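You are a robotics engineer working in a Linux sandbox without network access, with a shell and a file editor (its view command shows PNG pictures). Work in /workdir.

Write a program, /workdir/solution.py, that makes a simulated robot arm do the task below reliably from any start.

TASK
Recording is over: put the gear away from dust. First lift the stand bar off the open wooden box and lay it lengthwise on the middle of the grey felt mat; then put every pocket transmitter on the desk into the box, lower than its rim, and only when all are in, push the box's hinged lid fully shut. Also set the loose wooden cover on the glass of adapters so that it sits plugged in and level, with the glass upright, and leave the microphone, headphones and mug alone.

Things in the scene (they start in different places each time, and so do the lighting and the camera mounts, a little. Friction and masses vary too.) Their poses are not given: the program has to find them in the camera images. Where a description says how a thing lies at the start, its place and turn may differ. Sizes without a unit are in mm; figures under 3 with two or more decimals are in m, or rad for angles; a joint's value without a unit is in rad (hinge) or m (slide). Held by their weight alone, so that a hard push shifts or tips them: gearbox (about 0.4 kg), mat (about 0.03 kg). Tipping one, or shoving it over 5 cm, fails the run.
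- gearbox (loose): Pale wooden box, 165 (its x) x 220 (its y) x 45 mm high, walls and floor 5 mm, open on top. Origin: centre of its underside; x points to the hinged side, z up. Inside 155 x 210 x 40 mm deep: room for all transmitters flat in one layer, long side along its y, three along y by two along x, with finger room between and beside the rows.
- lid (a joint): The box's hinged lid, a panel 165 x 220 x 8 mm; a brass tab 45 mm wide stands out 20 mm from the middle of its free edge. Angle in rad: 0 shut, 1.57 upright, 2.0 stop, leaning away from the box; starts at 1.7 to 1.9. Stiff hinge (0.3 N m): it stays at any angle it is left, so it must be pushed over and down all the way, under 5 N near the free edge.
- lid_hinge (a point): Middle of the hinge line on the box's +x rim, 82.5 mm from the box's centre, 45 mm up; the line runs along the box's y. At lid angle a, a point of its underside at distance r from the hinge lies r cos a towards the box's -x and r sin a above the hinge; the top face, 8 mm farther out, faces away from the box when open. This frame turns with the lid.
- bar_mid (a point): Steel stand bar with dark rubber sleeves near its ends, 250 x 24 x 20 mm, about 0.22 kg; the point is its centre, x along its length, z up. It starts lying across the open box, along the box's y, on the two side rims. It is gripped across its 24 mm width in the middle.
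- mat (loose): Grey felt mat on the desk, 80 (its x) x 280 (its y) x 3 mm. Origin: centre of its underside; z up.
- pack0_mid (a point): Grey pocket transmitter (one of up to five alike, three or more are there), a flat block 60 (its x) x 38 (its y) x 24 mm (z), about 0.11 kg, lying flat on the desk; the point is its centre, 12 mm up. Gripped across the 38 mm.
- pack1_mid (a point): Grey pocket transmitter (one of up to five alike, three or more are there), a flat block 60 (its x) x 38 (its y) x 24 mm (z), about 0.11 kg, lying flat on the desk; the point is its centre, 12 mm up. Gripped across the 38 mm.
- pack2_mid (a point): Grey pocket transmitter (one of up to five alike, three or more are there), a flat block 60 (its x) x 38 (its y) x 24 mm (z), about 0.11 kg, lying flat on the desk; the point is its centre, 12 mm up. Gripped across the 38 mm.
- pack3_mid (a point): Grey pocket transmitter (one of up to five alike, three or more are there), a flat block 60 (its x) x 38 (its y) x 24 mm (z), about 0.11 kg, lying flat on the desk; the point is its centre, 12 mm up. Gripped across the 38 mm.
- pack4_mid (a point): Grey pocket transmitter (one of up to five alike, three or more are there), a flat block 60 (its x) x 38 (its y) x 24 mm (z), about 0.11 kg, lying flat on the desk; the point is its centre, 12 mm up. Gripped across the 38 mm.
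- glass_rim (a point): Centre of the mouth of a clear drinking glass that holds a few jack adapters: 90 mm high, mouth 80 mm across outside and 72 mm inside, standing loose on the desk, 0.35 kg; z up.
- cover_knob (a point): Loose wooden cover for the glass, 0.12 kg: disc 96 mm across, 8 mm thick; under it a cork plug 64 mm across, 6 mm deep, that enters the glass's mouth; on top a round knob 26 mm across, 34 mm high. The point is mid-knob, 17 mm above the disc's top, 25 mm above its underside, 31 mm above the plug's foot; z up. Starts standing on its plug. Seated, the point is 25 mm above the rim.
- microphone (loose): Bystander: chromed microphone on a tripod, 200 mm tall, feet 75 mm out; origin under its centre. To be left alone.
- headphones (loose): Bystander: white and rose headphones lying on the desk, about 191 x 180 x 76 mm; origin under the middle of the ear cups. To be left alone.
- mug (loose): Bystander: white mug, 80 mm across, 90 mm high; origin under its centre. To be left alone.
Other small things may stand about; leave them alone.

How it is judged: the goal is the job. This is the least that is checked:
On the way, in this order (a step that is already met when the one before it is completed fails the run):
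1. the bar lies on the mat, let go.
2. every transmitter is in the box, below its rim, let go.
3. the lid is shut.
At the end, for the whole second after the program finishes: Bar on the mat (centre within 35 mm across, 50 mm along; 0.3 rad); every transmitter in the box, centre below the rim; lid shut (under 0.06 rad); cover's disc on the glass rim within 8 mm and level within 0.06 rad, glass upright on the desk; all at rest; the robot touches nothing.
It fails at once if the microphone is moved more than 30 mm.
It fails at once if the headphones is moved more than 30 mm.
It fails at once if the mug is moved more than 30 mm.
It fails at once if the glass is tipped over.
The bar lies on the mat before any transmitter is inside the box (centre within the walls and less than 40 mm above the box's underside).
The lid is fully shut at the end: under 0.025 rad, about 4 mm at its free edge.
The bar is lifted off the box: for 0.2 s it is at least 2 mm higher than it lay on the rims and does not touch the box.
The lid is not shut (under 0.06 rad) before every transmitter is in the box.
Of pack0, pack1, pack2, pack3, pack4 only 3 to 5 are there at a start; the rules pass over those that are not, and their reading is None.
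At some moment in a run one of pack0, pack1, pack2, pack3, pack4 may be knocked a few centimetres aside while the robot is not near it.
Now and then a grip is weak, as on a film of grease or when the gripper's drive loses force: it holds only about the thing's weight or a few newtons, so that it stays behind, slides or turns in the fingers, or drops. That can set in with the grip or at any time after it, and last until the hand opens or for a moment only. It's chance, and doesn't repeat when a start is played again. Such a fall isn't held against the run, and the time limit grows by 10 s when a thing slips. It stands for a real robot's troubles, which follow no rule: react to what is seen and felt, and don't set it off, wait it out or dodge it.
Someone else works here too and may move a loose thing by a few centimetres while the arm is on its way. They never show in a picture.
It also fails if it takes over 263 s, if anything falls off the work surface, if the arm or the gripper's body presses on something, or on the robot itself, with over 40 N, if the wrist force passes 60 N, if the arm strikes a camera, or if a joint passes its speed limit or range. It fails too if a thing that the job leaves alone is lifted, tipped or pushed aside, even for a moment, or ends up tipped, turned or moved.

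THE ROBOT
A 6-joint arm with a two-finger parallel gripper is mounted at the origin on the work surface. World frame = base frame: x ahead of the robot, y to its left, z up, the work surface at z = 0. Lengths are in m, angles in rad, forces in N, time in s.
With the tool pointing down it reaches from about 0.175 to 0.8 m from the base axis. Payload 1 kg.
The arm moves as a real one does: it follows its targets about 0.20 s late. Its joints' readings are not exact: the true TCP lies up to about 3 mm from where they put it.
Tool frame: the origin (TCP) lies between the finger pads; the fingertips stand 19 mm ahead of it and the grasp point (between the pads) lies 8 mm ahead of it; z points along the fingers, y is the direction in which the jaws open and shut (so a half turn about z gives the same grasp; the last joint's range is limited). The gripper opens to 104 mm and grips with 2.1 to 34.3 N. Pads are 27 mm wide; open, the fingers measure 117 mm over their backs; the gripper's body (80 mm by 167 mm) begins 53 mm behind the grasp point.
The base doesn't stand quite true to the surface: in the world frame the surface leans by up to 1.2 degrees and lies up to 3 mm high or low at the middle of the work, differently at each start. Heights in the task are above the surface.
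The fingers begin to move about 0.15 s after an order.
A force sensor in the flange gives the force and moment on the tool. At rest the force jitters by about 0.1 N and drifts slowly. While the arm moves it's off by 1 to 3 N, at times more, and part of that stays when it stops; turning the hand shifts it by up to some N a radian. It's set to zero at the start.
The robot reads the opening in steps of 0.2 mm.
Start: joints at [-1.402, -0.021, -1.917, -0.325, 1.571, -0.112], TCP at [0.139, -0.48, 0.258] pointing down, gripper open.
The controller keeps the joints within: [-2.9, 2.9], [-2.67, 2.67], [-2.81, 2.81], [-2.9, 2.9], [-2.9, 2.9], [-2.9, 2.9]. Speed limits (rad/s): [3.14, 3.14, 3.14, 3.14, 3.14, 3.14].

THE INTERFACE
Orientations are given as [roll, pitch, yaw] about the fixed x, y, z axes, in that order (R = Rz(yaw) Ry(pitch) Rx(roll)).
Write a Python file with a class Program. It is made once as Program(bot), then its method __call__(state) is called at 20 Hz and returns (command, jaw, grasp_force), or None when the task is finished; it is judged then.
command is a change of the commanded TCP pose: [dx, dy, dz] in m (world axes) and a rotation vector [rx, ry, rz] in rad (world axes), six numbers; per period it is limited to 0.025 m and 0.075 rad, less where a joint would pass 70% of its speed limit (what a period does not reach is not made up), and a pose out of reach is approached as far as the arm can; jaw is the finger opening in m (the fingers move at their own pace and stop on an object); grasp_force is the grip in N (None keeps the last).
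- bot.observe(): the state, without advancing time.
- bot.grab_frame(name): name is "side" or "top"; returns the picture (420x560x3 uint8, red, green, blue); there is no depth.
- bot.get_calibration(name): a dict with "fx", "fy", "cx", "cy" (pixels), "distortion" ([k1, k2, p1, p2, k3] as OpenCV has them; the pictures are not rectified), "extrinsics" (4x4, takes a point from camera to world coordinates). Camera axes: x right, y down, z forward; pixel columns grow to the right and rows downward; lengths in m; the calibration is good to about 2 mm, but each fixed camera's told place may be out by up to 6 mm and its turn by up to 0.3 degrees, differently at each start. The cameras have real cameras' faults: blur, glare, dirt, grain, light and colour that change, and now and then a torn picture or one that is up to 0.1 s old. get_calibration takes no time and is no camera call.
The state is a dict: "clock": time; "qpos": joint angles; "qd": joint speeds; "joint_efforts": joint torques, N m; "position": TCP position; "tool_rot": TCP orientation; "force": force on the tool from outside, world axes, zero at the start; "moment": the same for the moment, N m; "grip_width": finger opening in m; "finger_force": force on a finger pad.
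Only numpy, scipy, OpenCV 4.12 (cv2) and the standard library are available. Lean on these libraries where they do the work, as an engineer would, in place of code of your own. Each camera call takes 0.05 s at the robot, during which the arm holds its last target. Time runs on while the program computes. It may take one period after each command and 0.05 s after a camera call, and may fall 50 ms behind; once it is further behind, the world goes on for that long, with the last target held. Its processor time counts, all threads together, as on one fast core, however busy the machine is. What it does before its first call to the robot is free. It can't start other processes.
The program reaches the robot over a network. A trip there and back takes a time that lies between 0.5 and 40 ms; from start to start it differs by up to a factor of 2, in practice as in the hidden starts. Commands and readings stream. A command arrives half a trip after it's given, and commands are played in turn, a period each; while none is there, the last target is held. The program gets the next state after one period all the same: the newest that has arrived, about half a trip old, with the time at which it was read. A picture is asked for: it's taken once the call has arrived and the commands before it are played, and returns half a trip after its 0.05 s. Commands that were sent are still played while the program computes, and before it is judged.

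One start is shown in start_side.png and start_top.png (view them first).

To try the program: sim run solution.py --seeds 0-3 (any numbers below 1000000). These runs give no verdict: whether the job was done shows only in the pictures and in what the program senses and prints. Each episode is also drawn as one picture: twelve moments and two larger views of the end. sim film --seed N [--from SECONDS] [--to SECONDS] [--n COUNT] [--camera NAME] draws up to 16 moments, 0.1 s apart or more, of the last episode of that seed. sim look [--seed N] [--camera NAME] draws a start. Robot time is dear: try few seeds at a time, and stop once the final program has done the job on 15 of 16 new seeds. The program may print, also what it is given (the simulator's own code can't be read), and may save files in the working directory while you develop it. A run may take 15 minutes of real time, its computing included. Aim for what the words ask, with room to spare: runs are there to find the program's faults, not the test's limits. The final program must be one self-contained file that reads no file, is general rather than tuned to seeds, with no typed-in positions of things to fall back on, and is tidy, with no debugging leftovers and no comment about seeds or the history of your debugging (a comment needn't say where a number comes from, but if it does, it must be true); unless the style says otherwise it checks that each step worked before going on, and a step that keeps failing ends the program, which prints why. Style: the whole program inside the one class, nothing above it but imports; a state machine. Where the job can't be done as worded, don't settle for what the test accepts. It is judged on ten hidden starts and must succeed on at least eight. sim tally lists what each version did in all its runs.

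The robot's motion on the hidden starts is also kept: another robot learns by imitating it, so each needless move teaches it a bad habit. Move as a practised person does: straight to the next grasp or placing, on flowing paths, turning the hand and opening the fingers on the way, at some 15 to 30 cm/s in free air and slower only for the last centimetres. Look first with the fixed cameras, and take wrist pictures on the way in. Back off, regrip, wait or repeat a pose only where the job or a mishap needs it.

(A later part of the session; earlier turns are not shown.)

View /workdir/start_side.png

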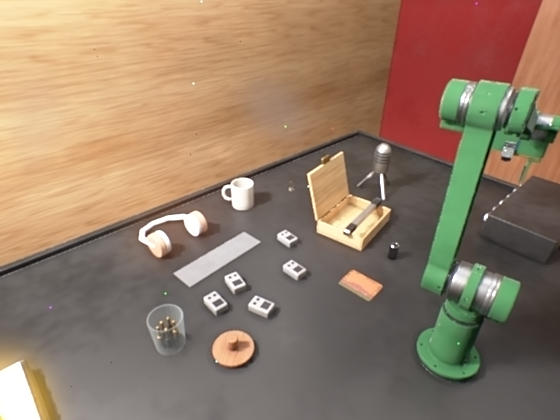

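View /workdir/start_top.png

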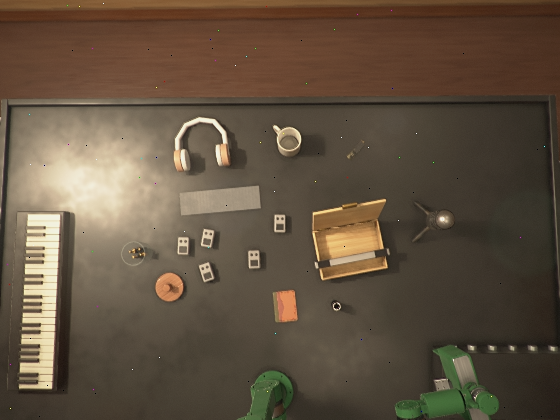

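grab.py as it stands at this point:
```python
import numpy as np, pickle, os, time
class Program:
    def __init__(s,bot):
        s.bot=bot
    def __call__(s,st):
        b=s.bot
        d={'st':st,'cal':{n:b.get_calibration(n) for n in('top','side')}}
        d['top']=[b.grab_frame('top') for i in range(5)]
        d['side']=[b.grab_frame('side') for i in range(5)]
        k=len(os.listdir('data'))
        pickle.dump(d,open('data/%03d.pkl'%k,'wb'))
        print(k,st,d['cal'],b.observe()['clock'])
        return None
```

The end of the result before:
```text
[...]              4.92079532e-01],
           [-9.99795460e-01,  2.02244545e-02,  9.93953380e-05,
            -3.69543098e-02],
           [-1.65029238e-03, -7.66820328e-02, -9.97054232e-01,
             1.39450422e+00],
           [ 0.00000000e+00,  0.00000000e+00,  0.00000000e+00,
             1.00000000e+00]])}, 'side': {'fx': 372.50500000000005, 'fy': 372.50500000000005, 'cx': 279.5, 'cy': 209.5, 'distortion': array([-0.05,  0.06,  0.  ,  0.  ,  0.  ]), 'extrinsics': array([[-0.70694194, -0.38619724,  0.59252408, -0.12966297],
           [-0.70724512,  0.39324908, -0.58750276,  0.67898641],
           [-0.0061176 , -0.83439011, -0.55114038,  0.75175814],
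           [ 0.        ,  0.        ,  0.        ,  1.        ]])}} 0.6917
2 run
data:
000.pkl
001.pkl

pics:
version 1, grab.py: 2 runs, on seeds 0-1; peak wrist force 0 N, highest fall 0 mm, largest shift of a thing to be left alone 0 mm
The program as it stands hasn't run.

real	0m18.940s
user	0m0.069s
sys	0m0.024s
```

```bash
cd /workdir; sed -i "s/print(k,st,d\['cal'\],b.observe()\['clock'\])/print(k)/" grab.py; time sim run grab.py --seeds 2-23 | grep -v peaks | tr '\n' ' '; cat > mont.py <<'E'
import pickle,numpy as np,cv2,sys
def load(k): return pickle.load(open('data/%03d.pkl'%k,'rb'))
if __name__=='__main__':
  for cam in('top','side'):
    for b in range(2):
        ims=[np.median(load(k)[cam],0).astype(np.uint8) for k in range(b*12,b*12+12)]
        m=np.vstack([np.hstack(ims[i*3:i*3+3]) for i in range(4)])
        cv2.imwrite(f'pics/m_{cam}{b}.png',m[...,::-1])
E
python3 mont.py
```

```text
seed 2: ran (1.94 s)   printed:     4 seed 3: ran (1.99 s)   printed:     5 seed 4: ran (1.99 s)   printed:     3 seed 5: ran (2.03 s)   printed:     2 seed 6: ran (1.98 s)   printed:     7 seed 7: ran (1.93 s)   printed:     6 seed 8: ran (1.95 s)   printed:     8 seed 9: ran (1.96 s)   printed:     9 seed 10: ran (1.93 s)   printed:     10 seed 11: ran (1.98 s)   printed:     11 seed 12: ran (2.04 s)   printed:     12 seed 13: ran (2.02 s)   printed:     13 seed 14: ran (1.97 s)   printed:     15 seed 15: ran (1.93 s)   printed:     14 seed 16: ran (1.99 s)   printed:     16 seed 17: ran (1.96 s)   printed:     17 seed 18: ran (2.02 s)   printed:     18 seed 19: ran (1.96 s)   printed:     19 seed 20: ran (1.97 s)   printed:     20 seed 21: ran (2.0 s)   printed:     21 seed 22: ran (1.97 s)   printed:     22 seed 23: ran (1.95 s)   printed:     23 22 run 

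real	1m53.606s
user	0m0.073s
sys	0m0.018s
```

```bash
cd /workdir/data; mkdir t; mv 004.pkl t/002.pkl; mv 005.pkl t/003.pkl; mv 003.pkl t/004.pkl; mv 002.pkl t/005.pkl; mv 007.pkl t/006.pkl; mv 006.pkl t/007.pkl; mv 015.pkl t/014.pkl; mv 014.pkl t/015.pkl; mv t/* .; rmdir t; cd ..; python3 mont.py
```

View /workdir/pics/m_top0.png

View /workdir/pics/m_side0.png

View /workdir/pics/m_top1.png

View /workdir/pics/m_side1.png

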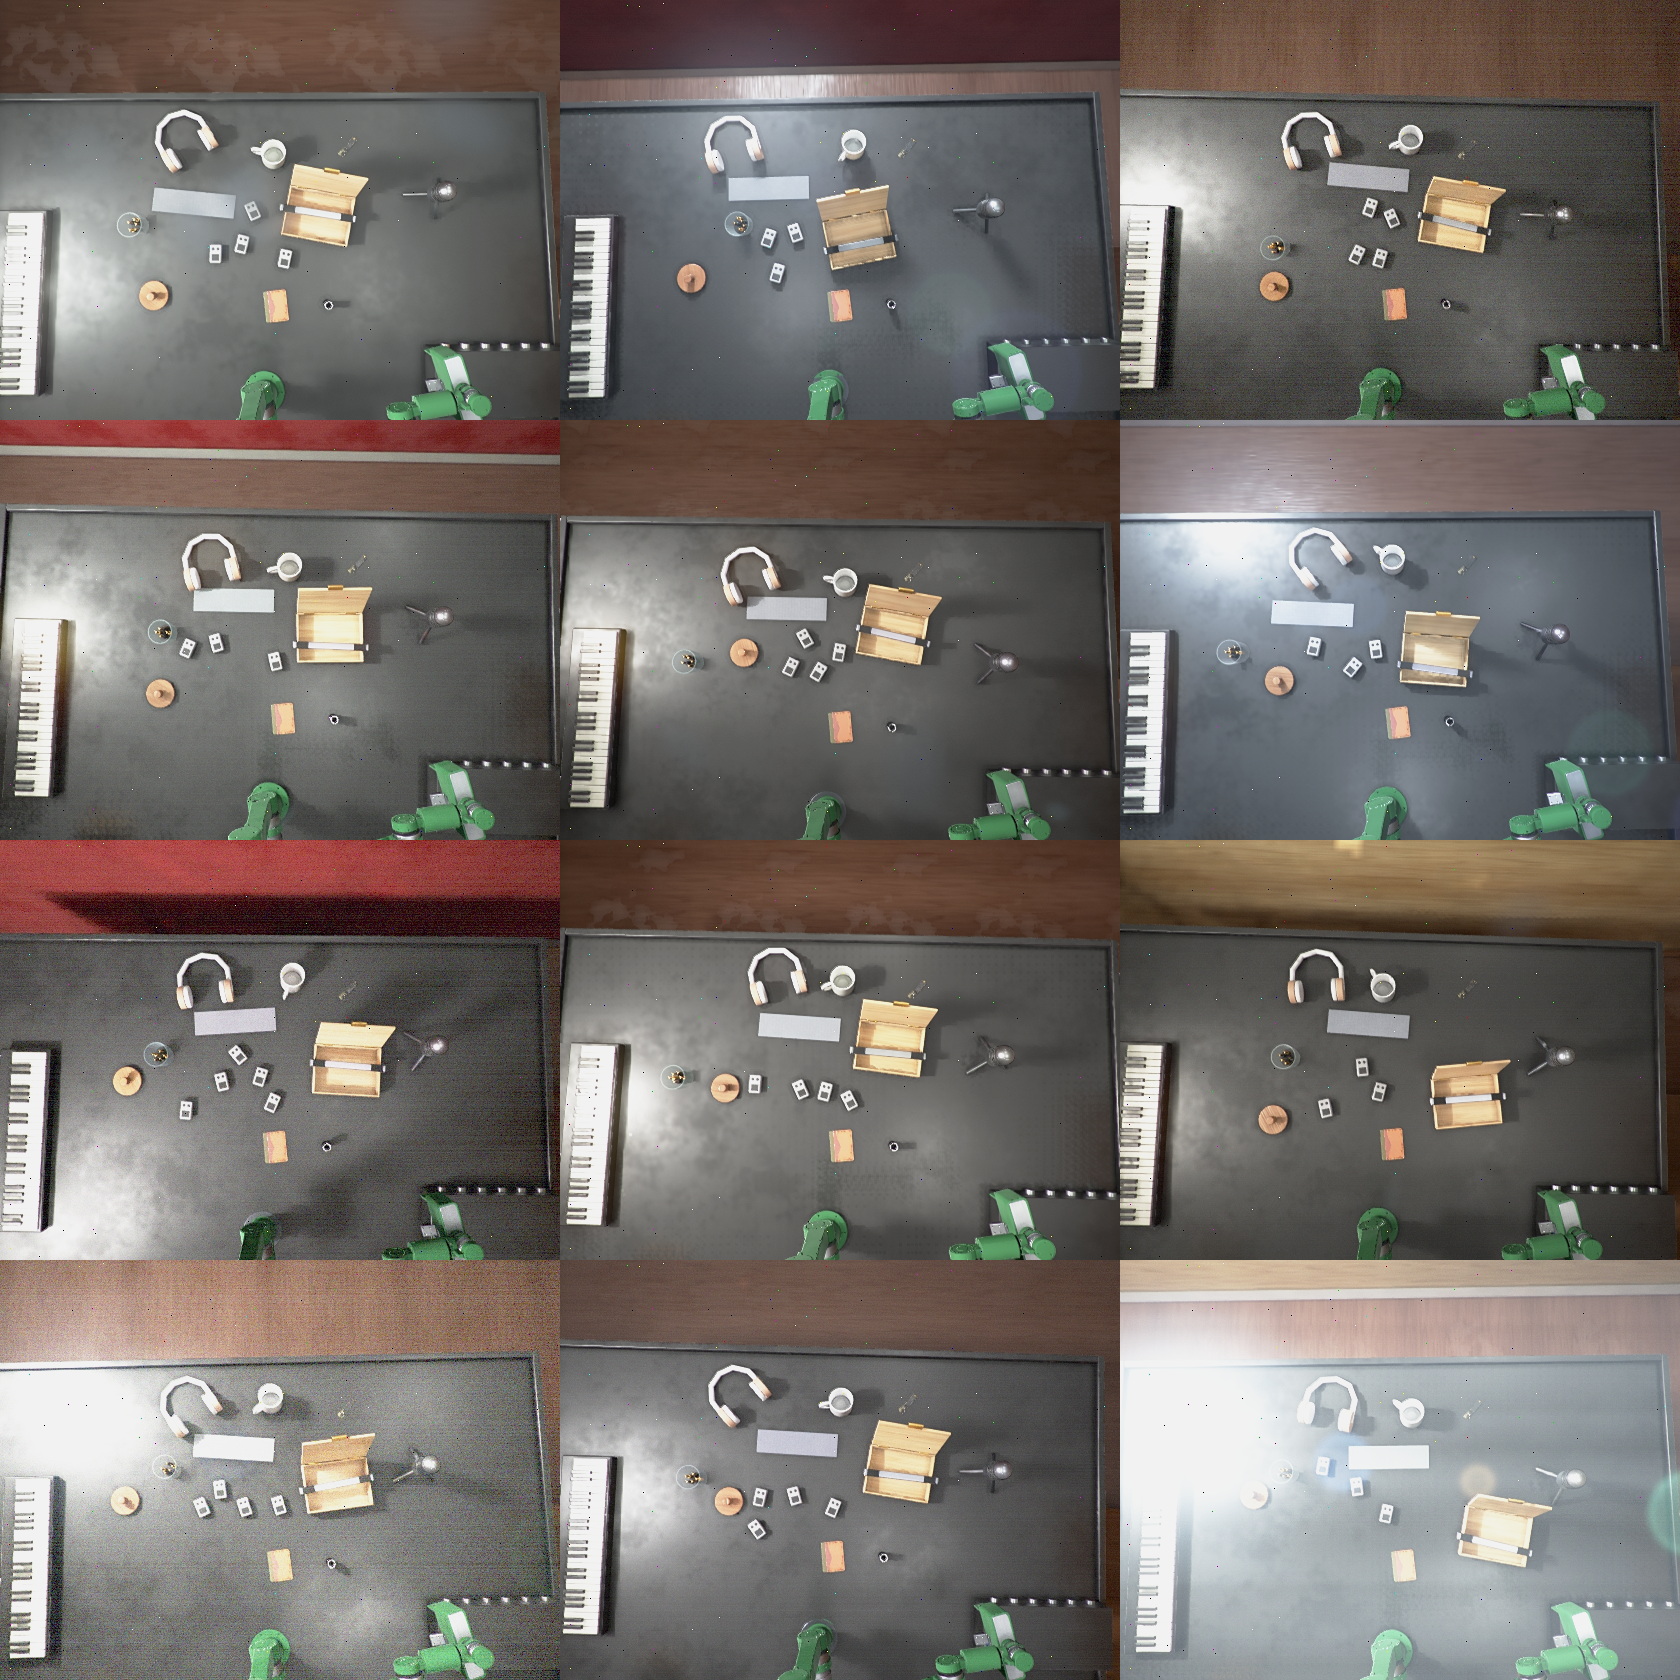

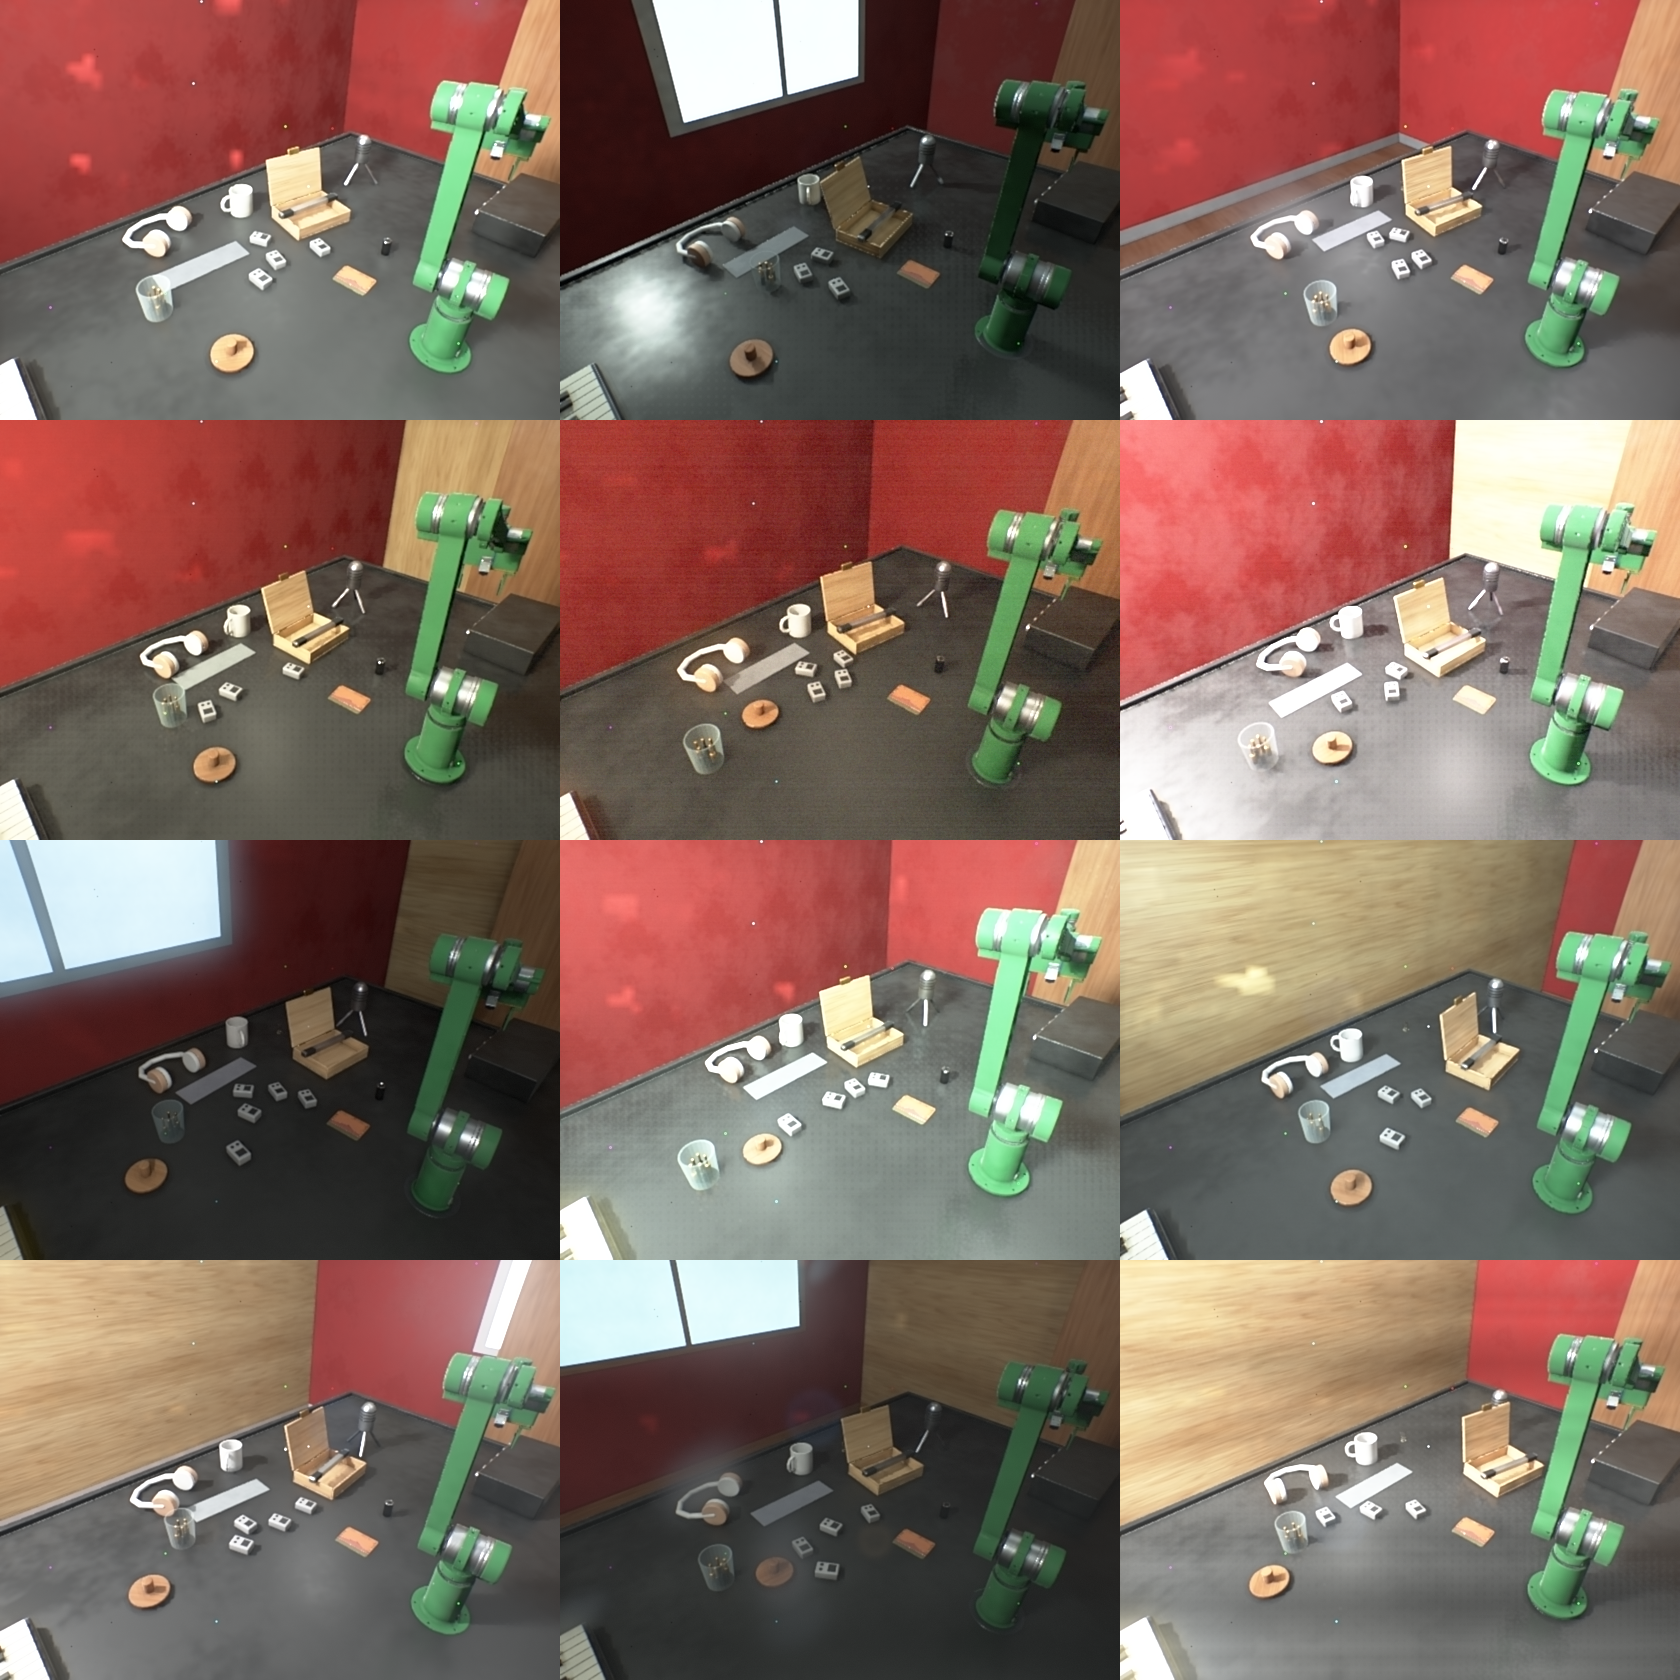

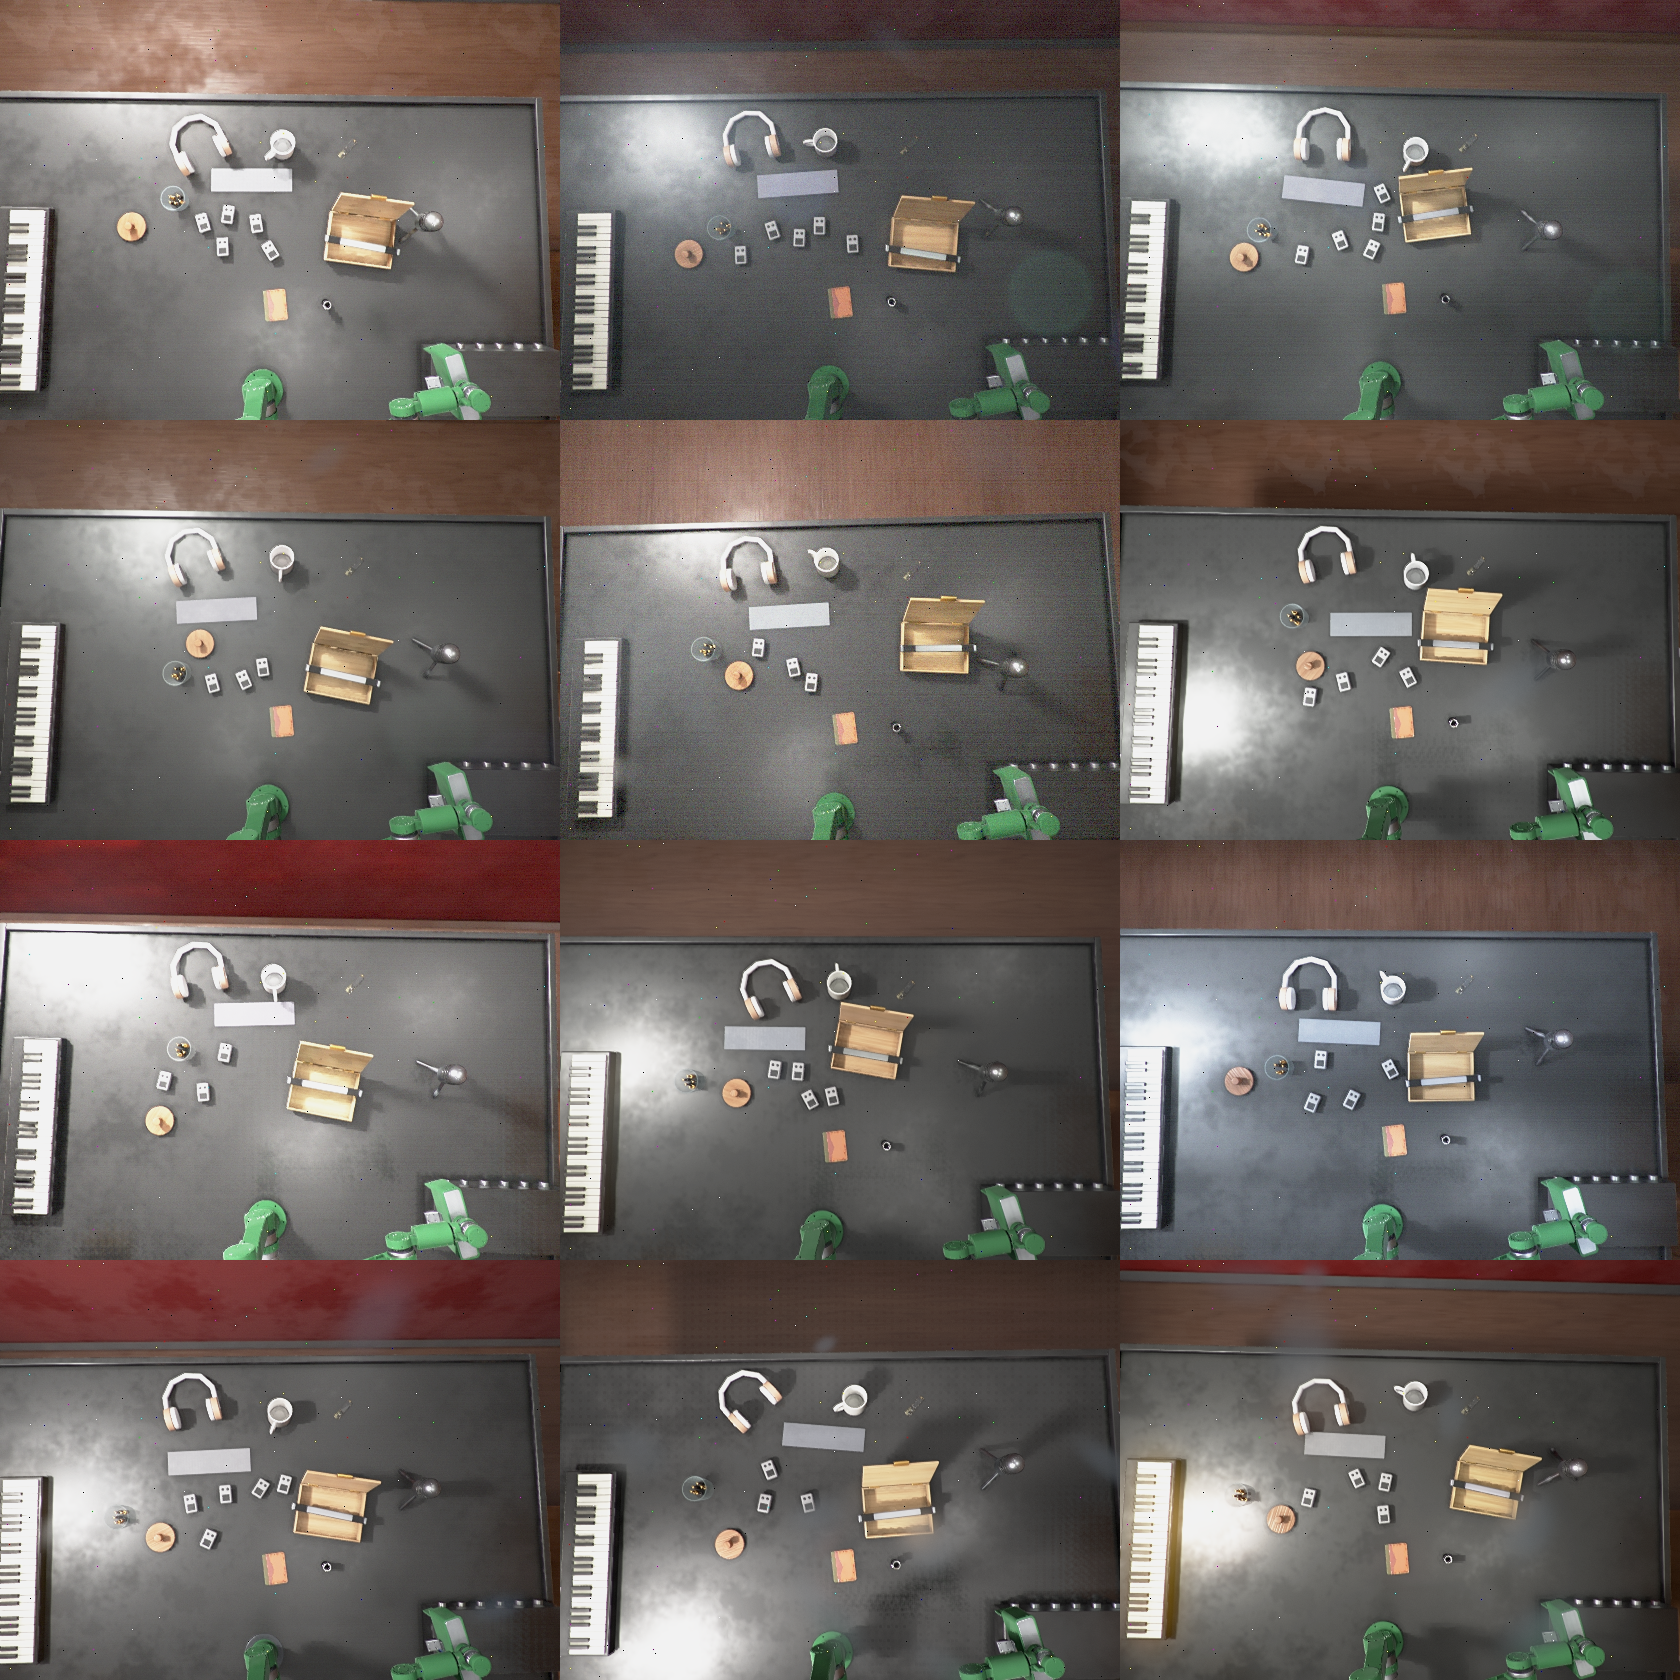

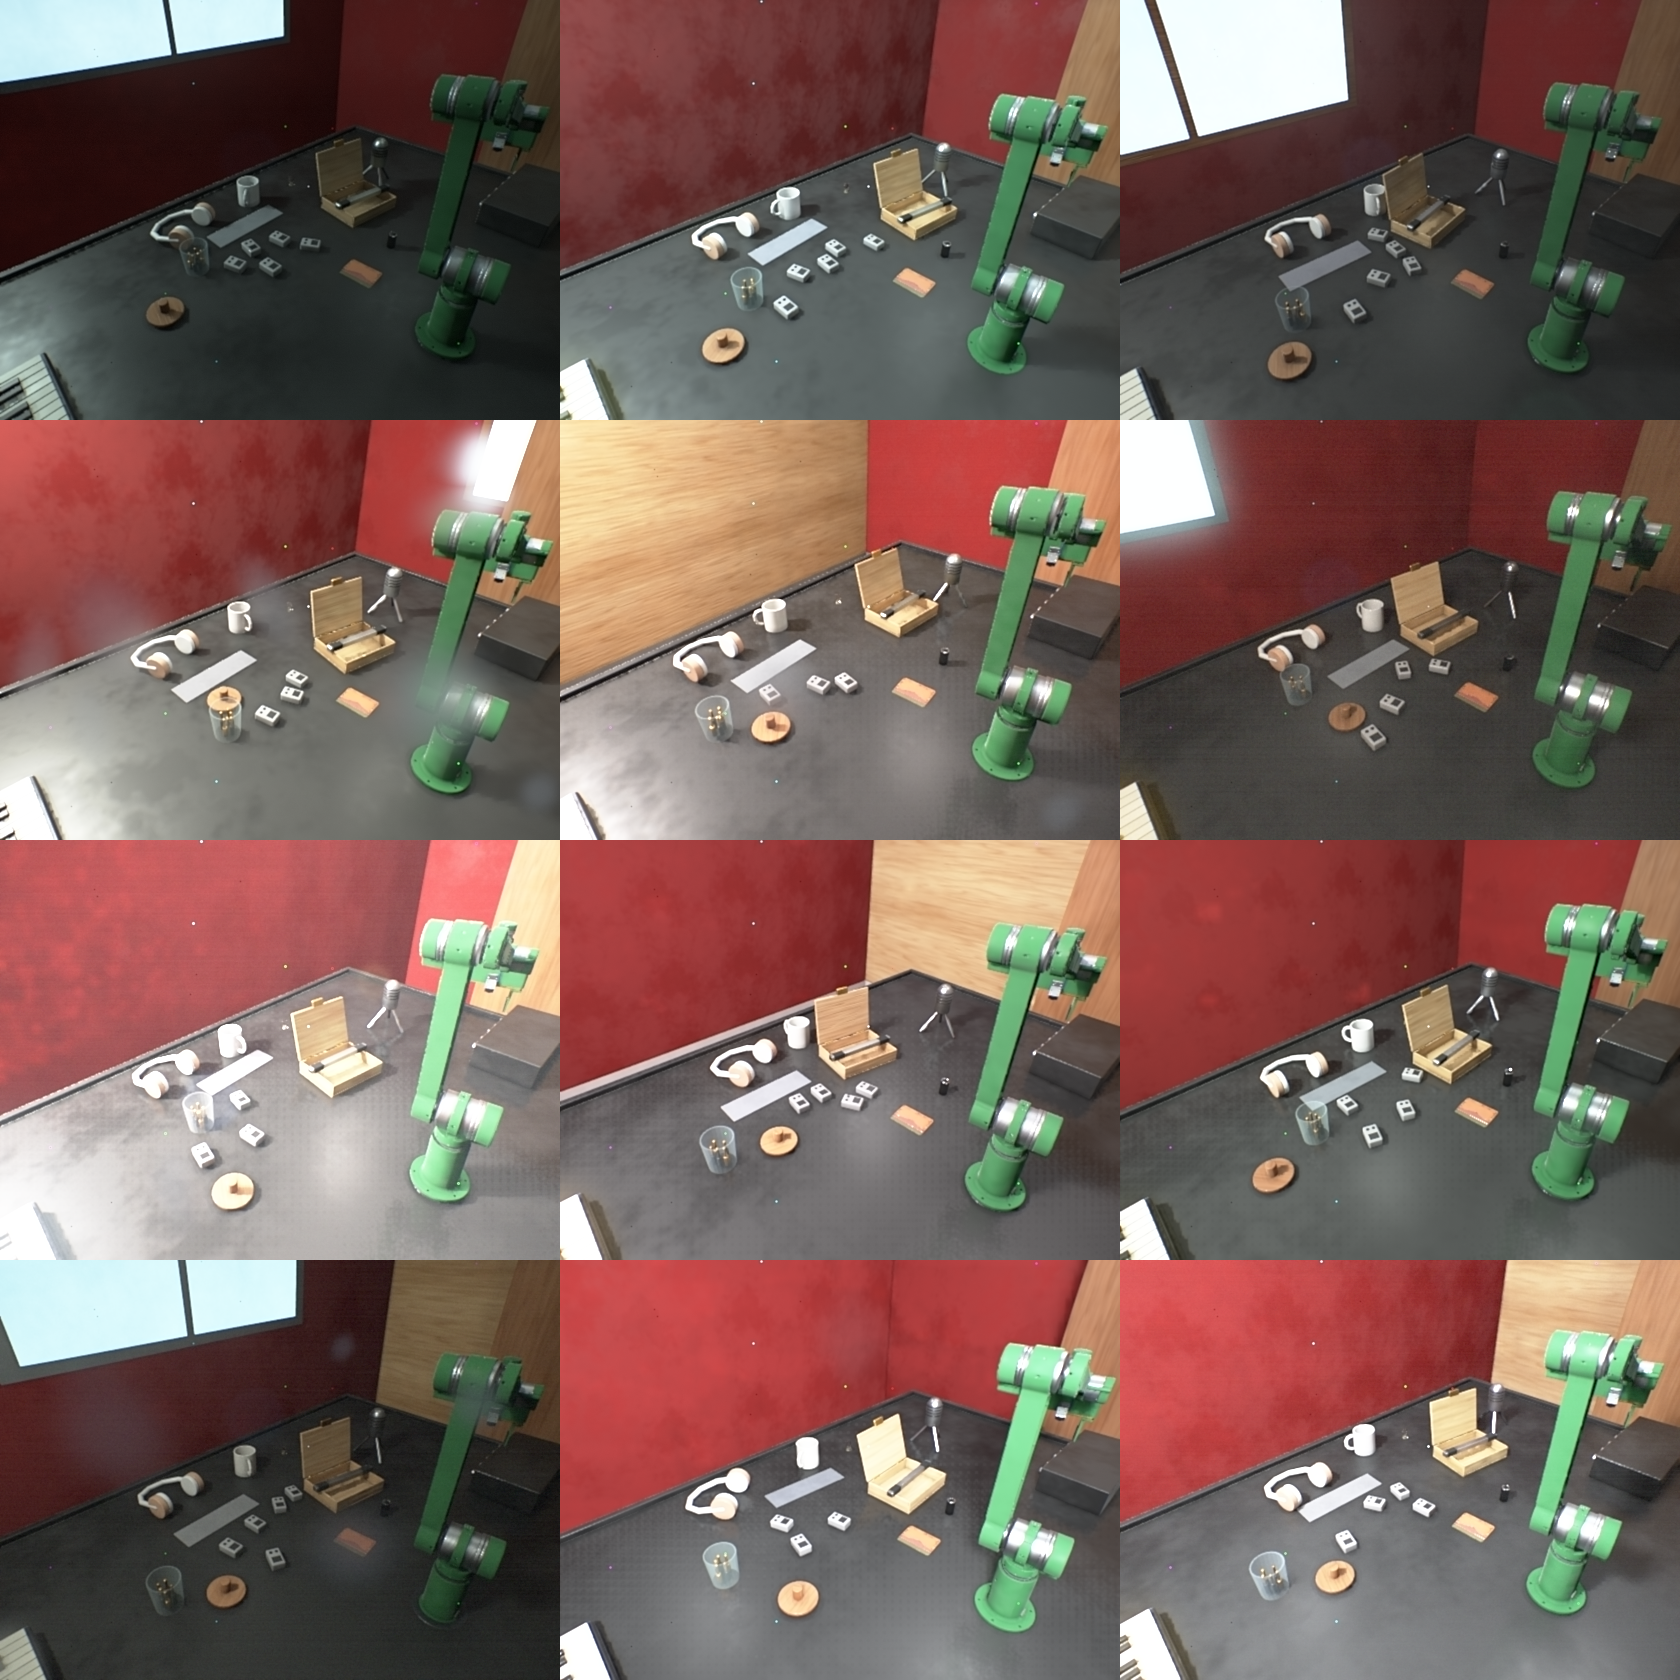

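```bash
cd /workdir; cat > zoom.py <<'E'
from mont import *
k=int(sys.argv[1]); d=load(k)
t=np.mean(d['top'],0).astype(np.uint8)[150:330,90:420]; s=np.mean(d['side'],0).astype(np.uint8)[130:380,100:430]
cv2.imwrite(f'pics/z{k}.png',cv2.resize(np.vstack([t,s]),None,fx=4,fy=4,interpolation=cv2.INTER_CUBIC)[...,::-1])
E
python3 zoom.py 3; python3 zoom.py 11; python3 - <<'E'
from mont import *
for k in (2,11,6):
    d=load(k)
    for c in('top','side'):
        a=np.array(d[c],float); print(k,c,a.std(0).mean(),a.mean((1,2,3)))
d=load(2)
cv2.imwrite('pics/f.png',np.vstack([np.hstack(d['top'][:3]),np.hstack(d['side'][:3])])[...,::-1])
E
```

View /workdir/pics/z3.png

View /workdir/pics/z11.png

View /workdir/pics/f.png

```text
2 top 11.436816096056099 [99.10923753 89.71946854 91.07265731 93.62160431 89.60362245]
2 side 0.47757487733350684 [115.01459892 115.00701814 115.01090986 115.01183107 115.00859694]
11 top 16.050072916340955 [192.29678146 171.71143141 173.7716199  187.06216978 175.67712727]
11 side 15.829064759811246 [137.97479025 140.67660856 138.21303997 138.73768282 138.23253685]
6 top 12.743306855817572 [105.42822704 100.14920493 100.30272959  99.50727749 100.79104167]
6 side 2.74281990264539 [64.90351757 63.47531746 66.08274093 63.14742489 67.20607285]
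```

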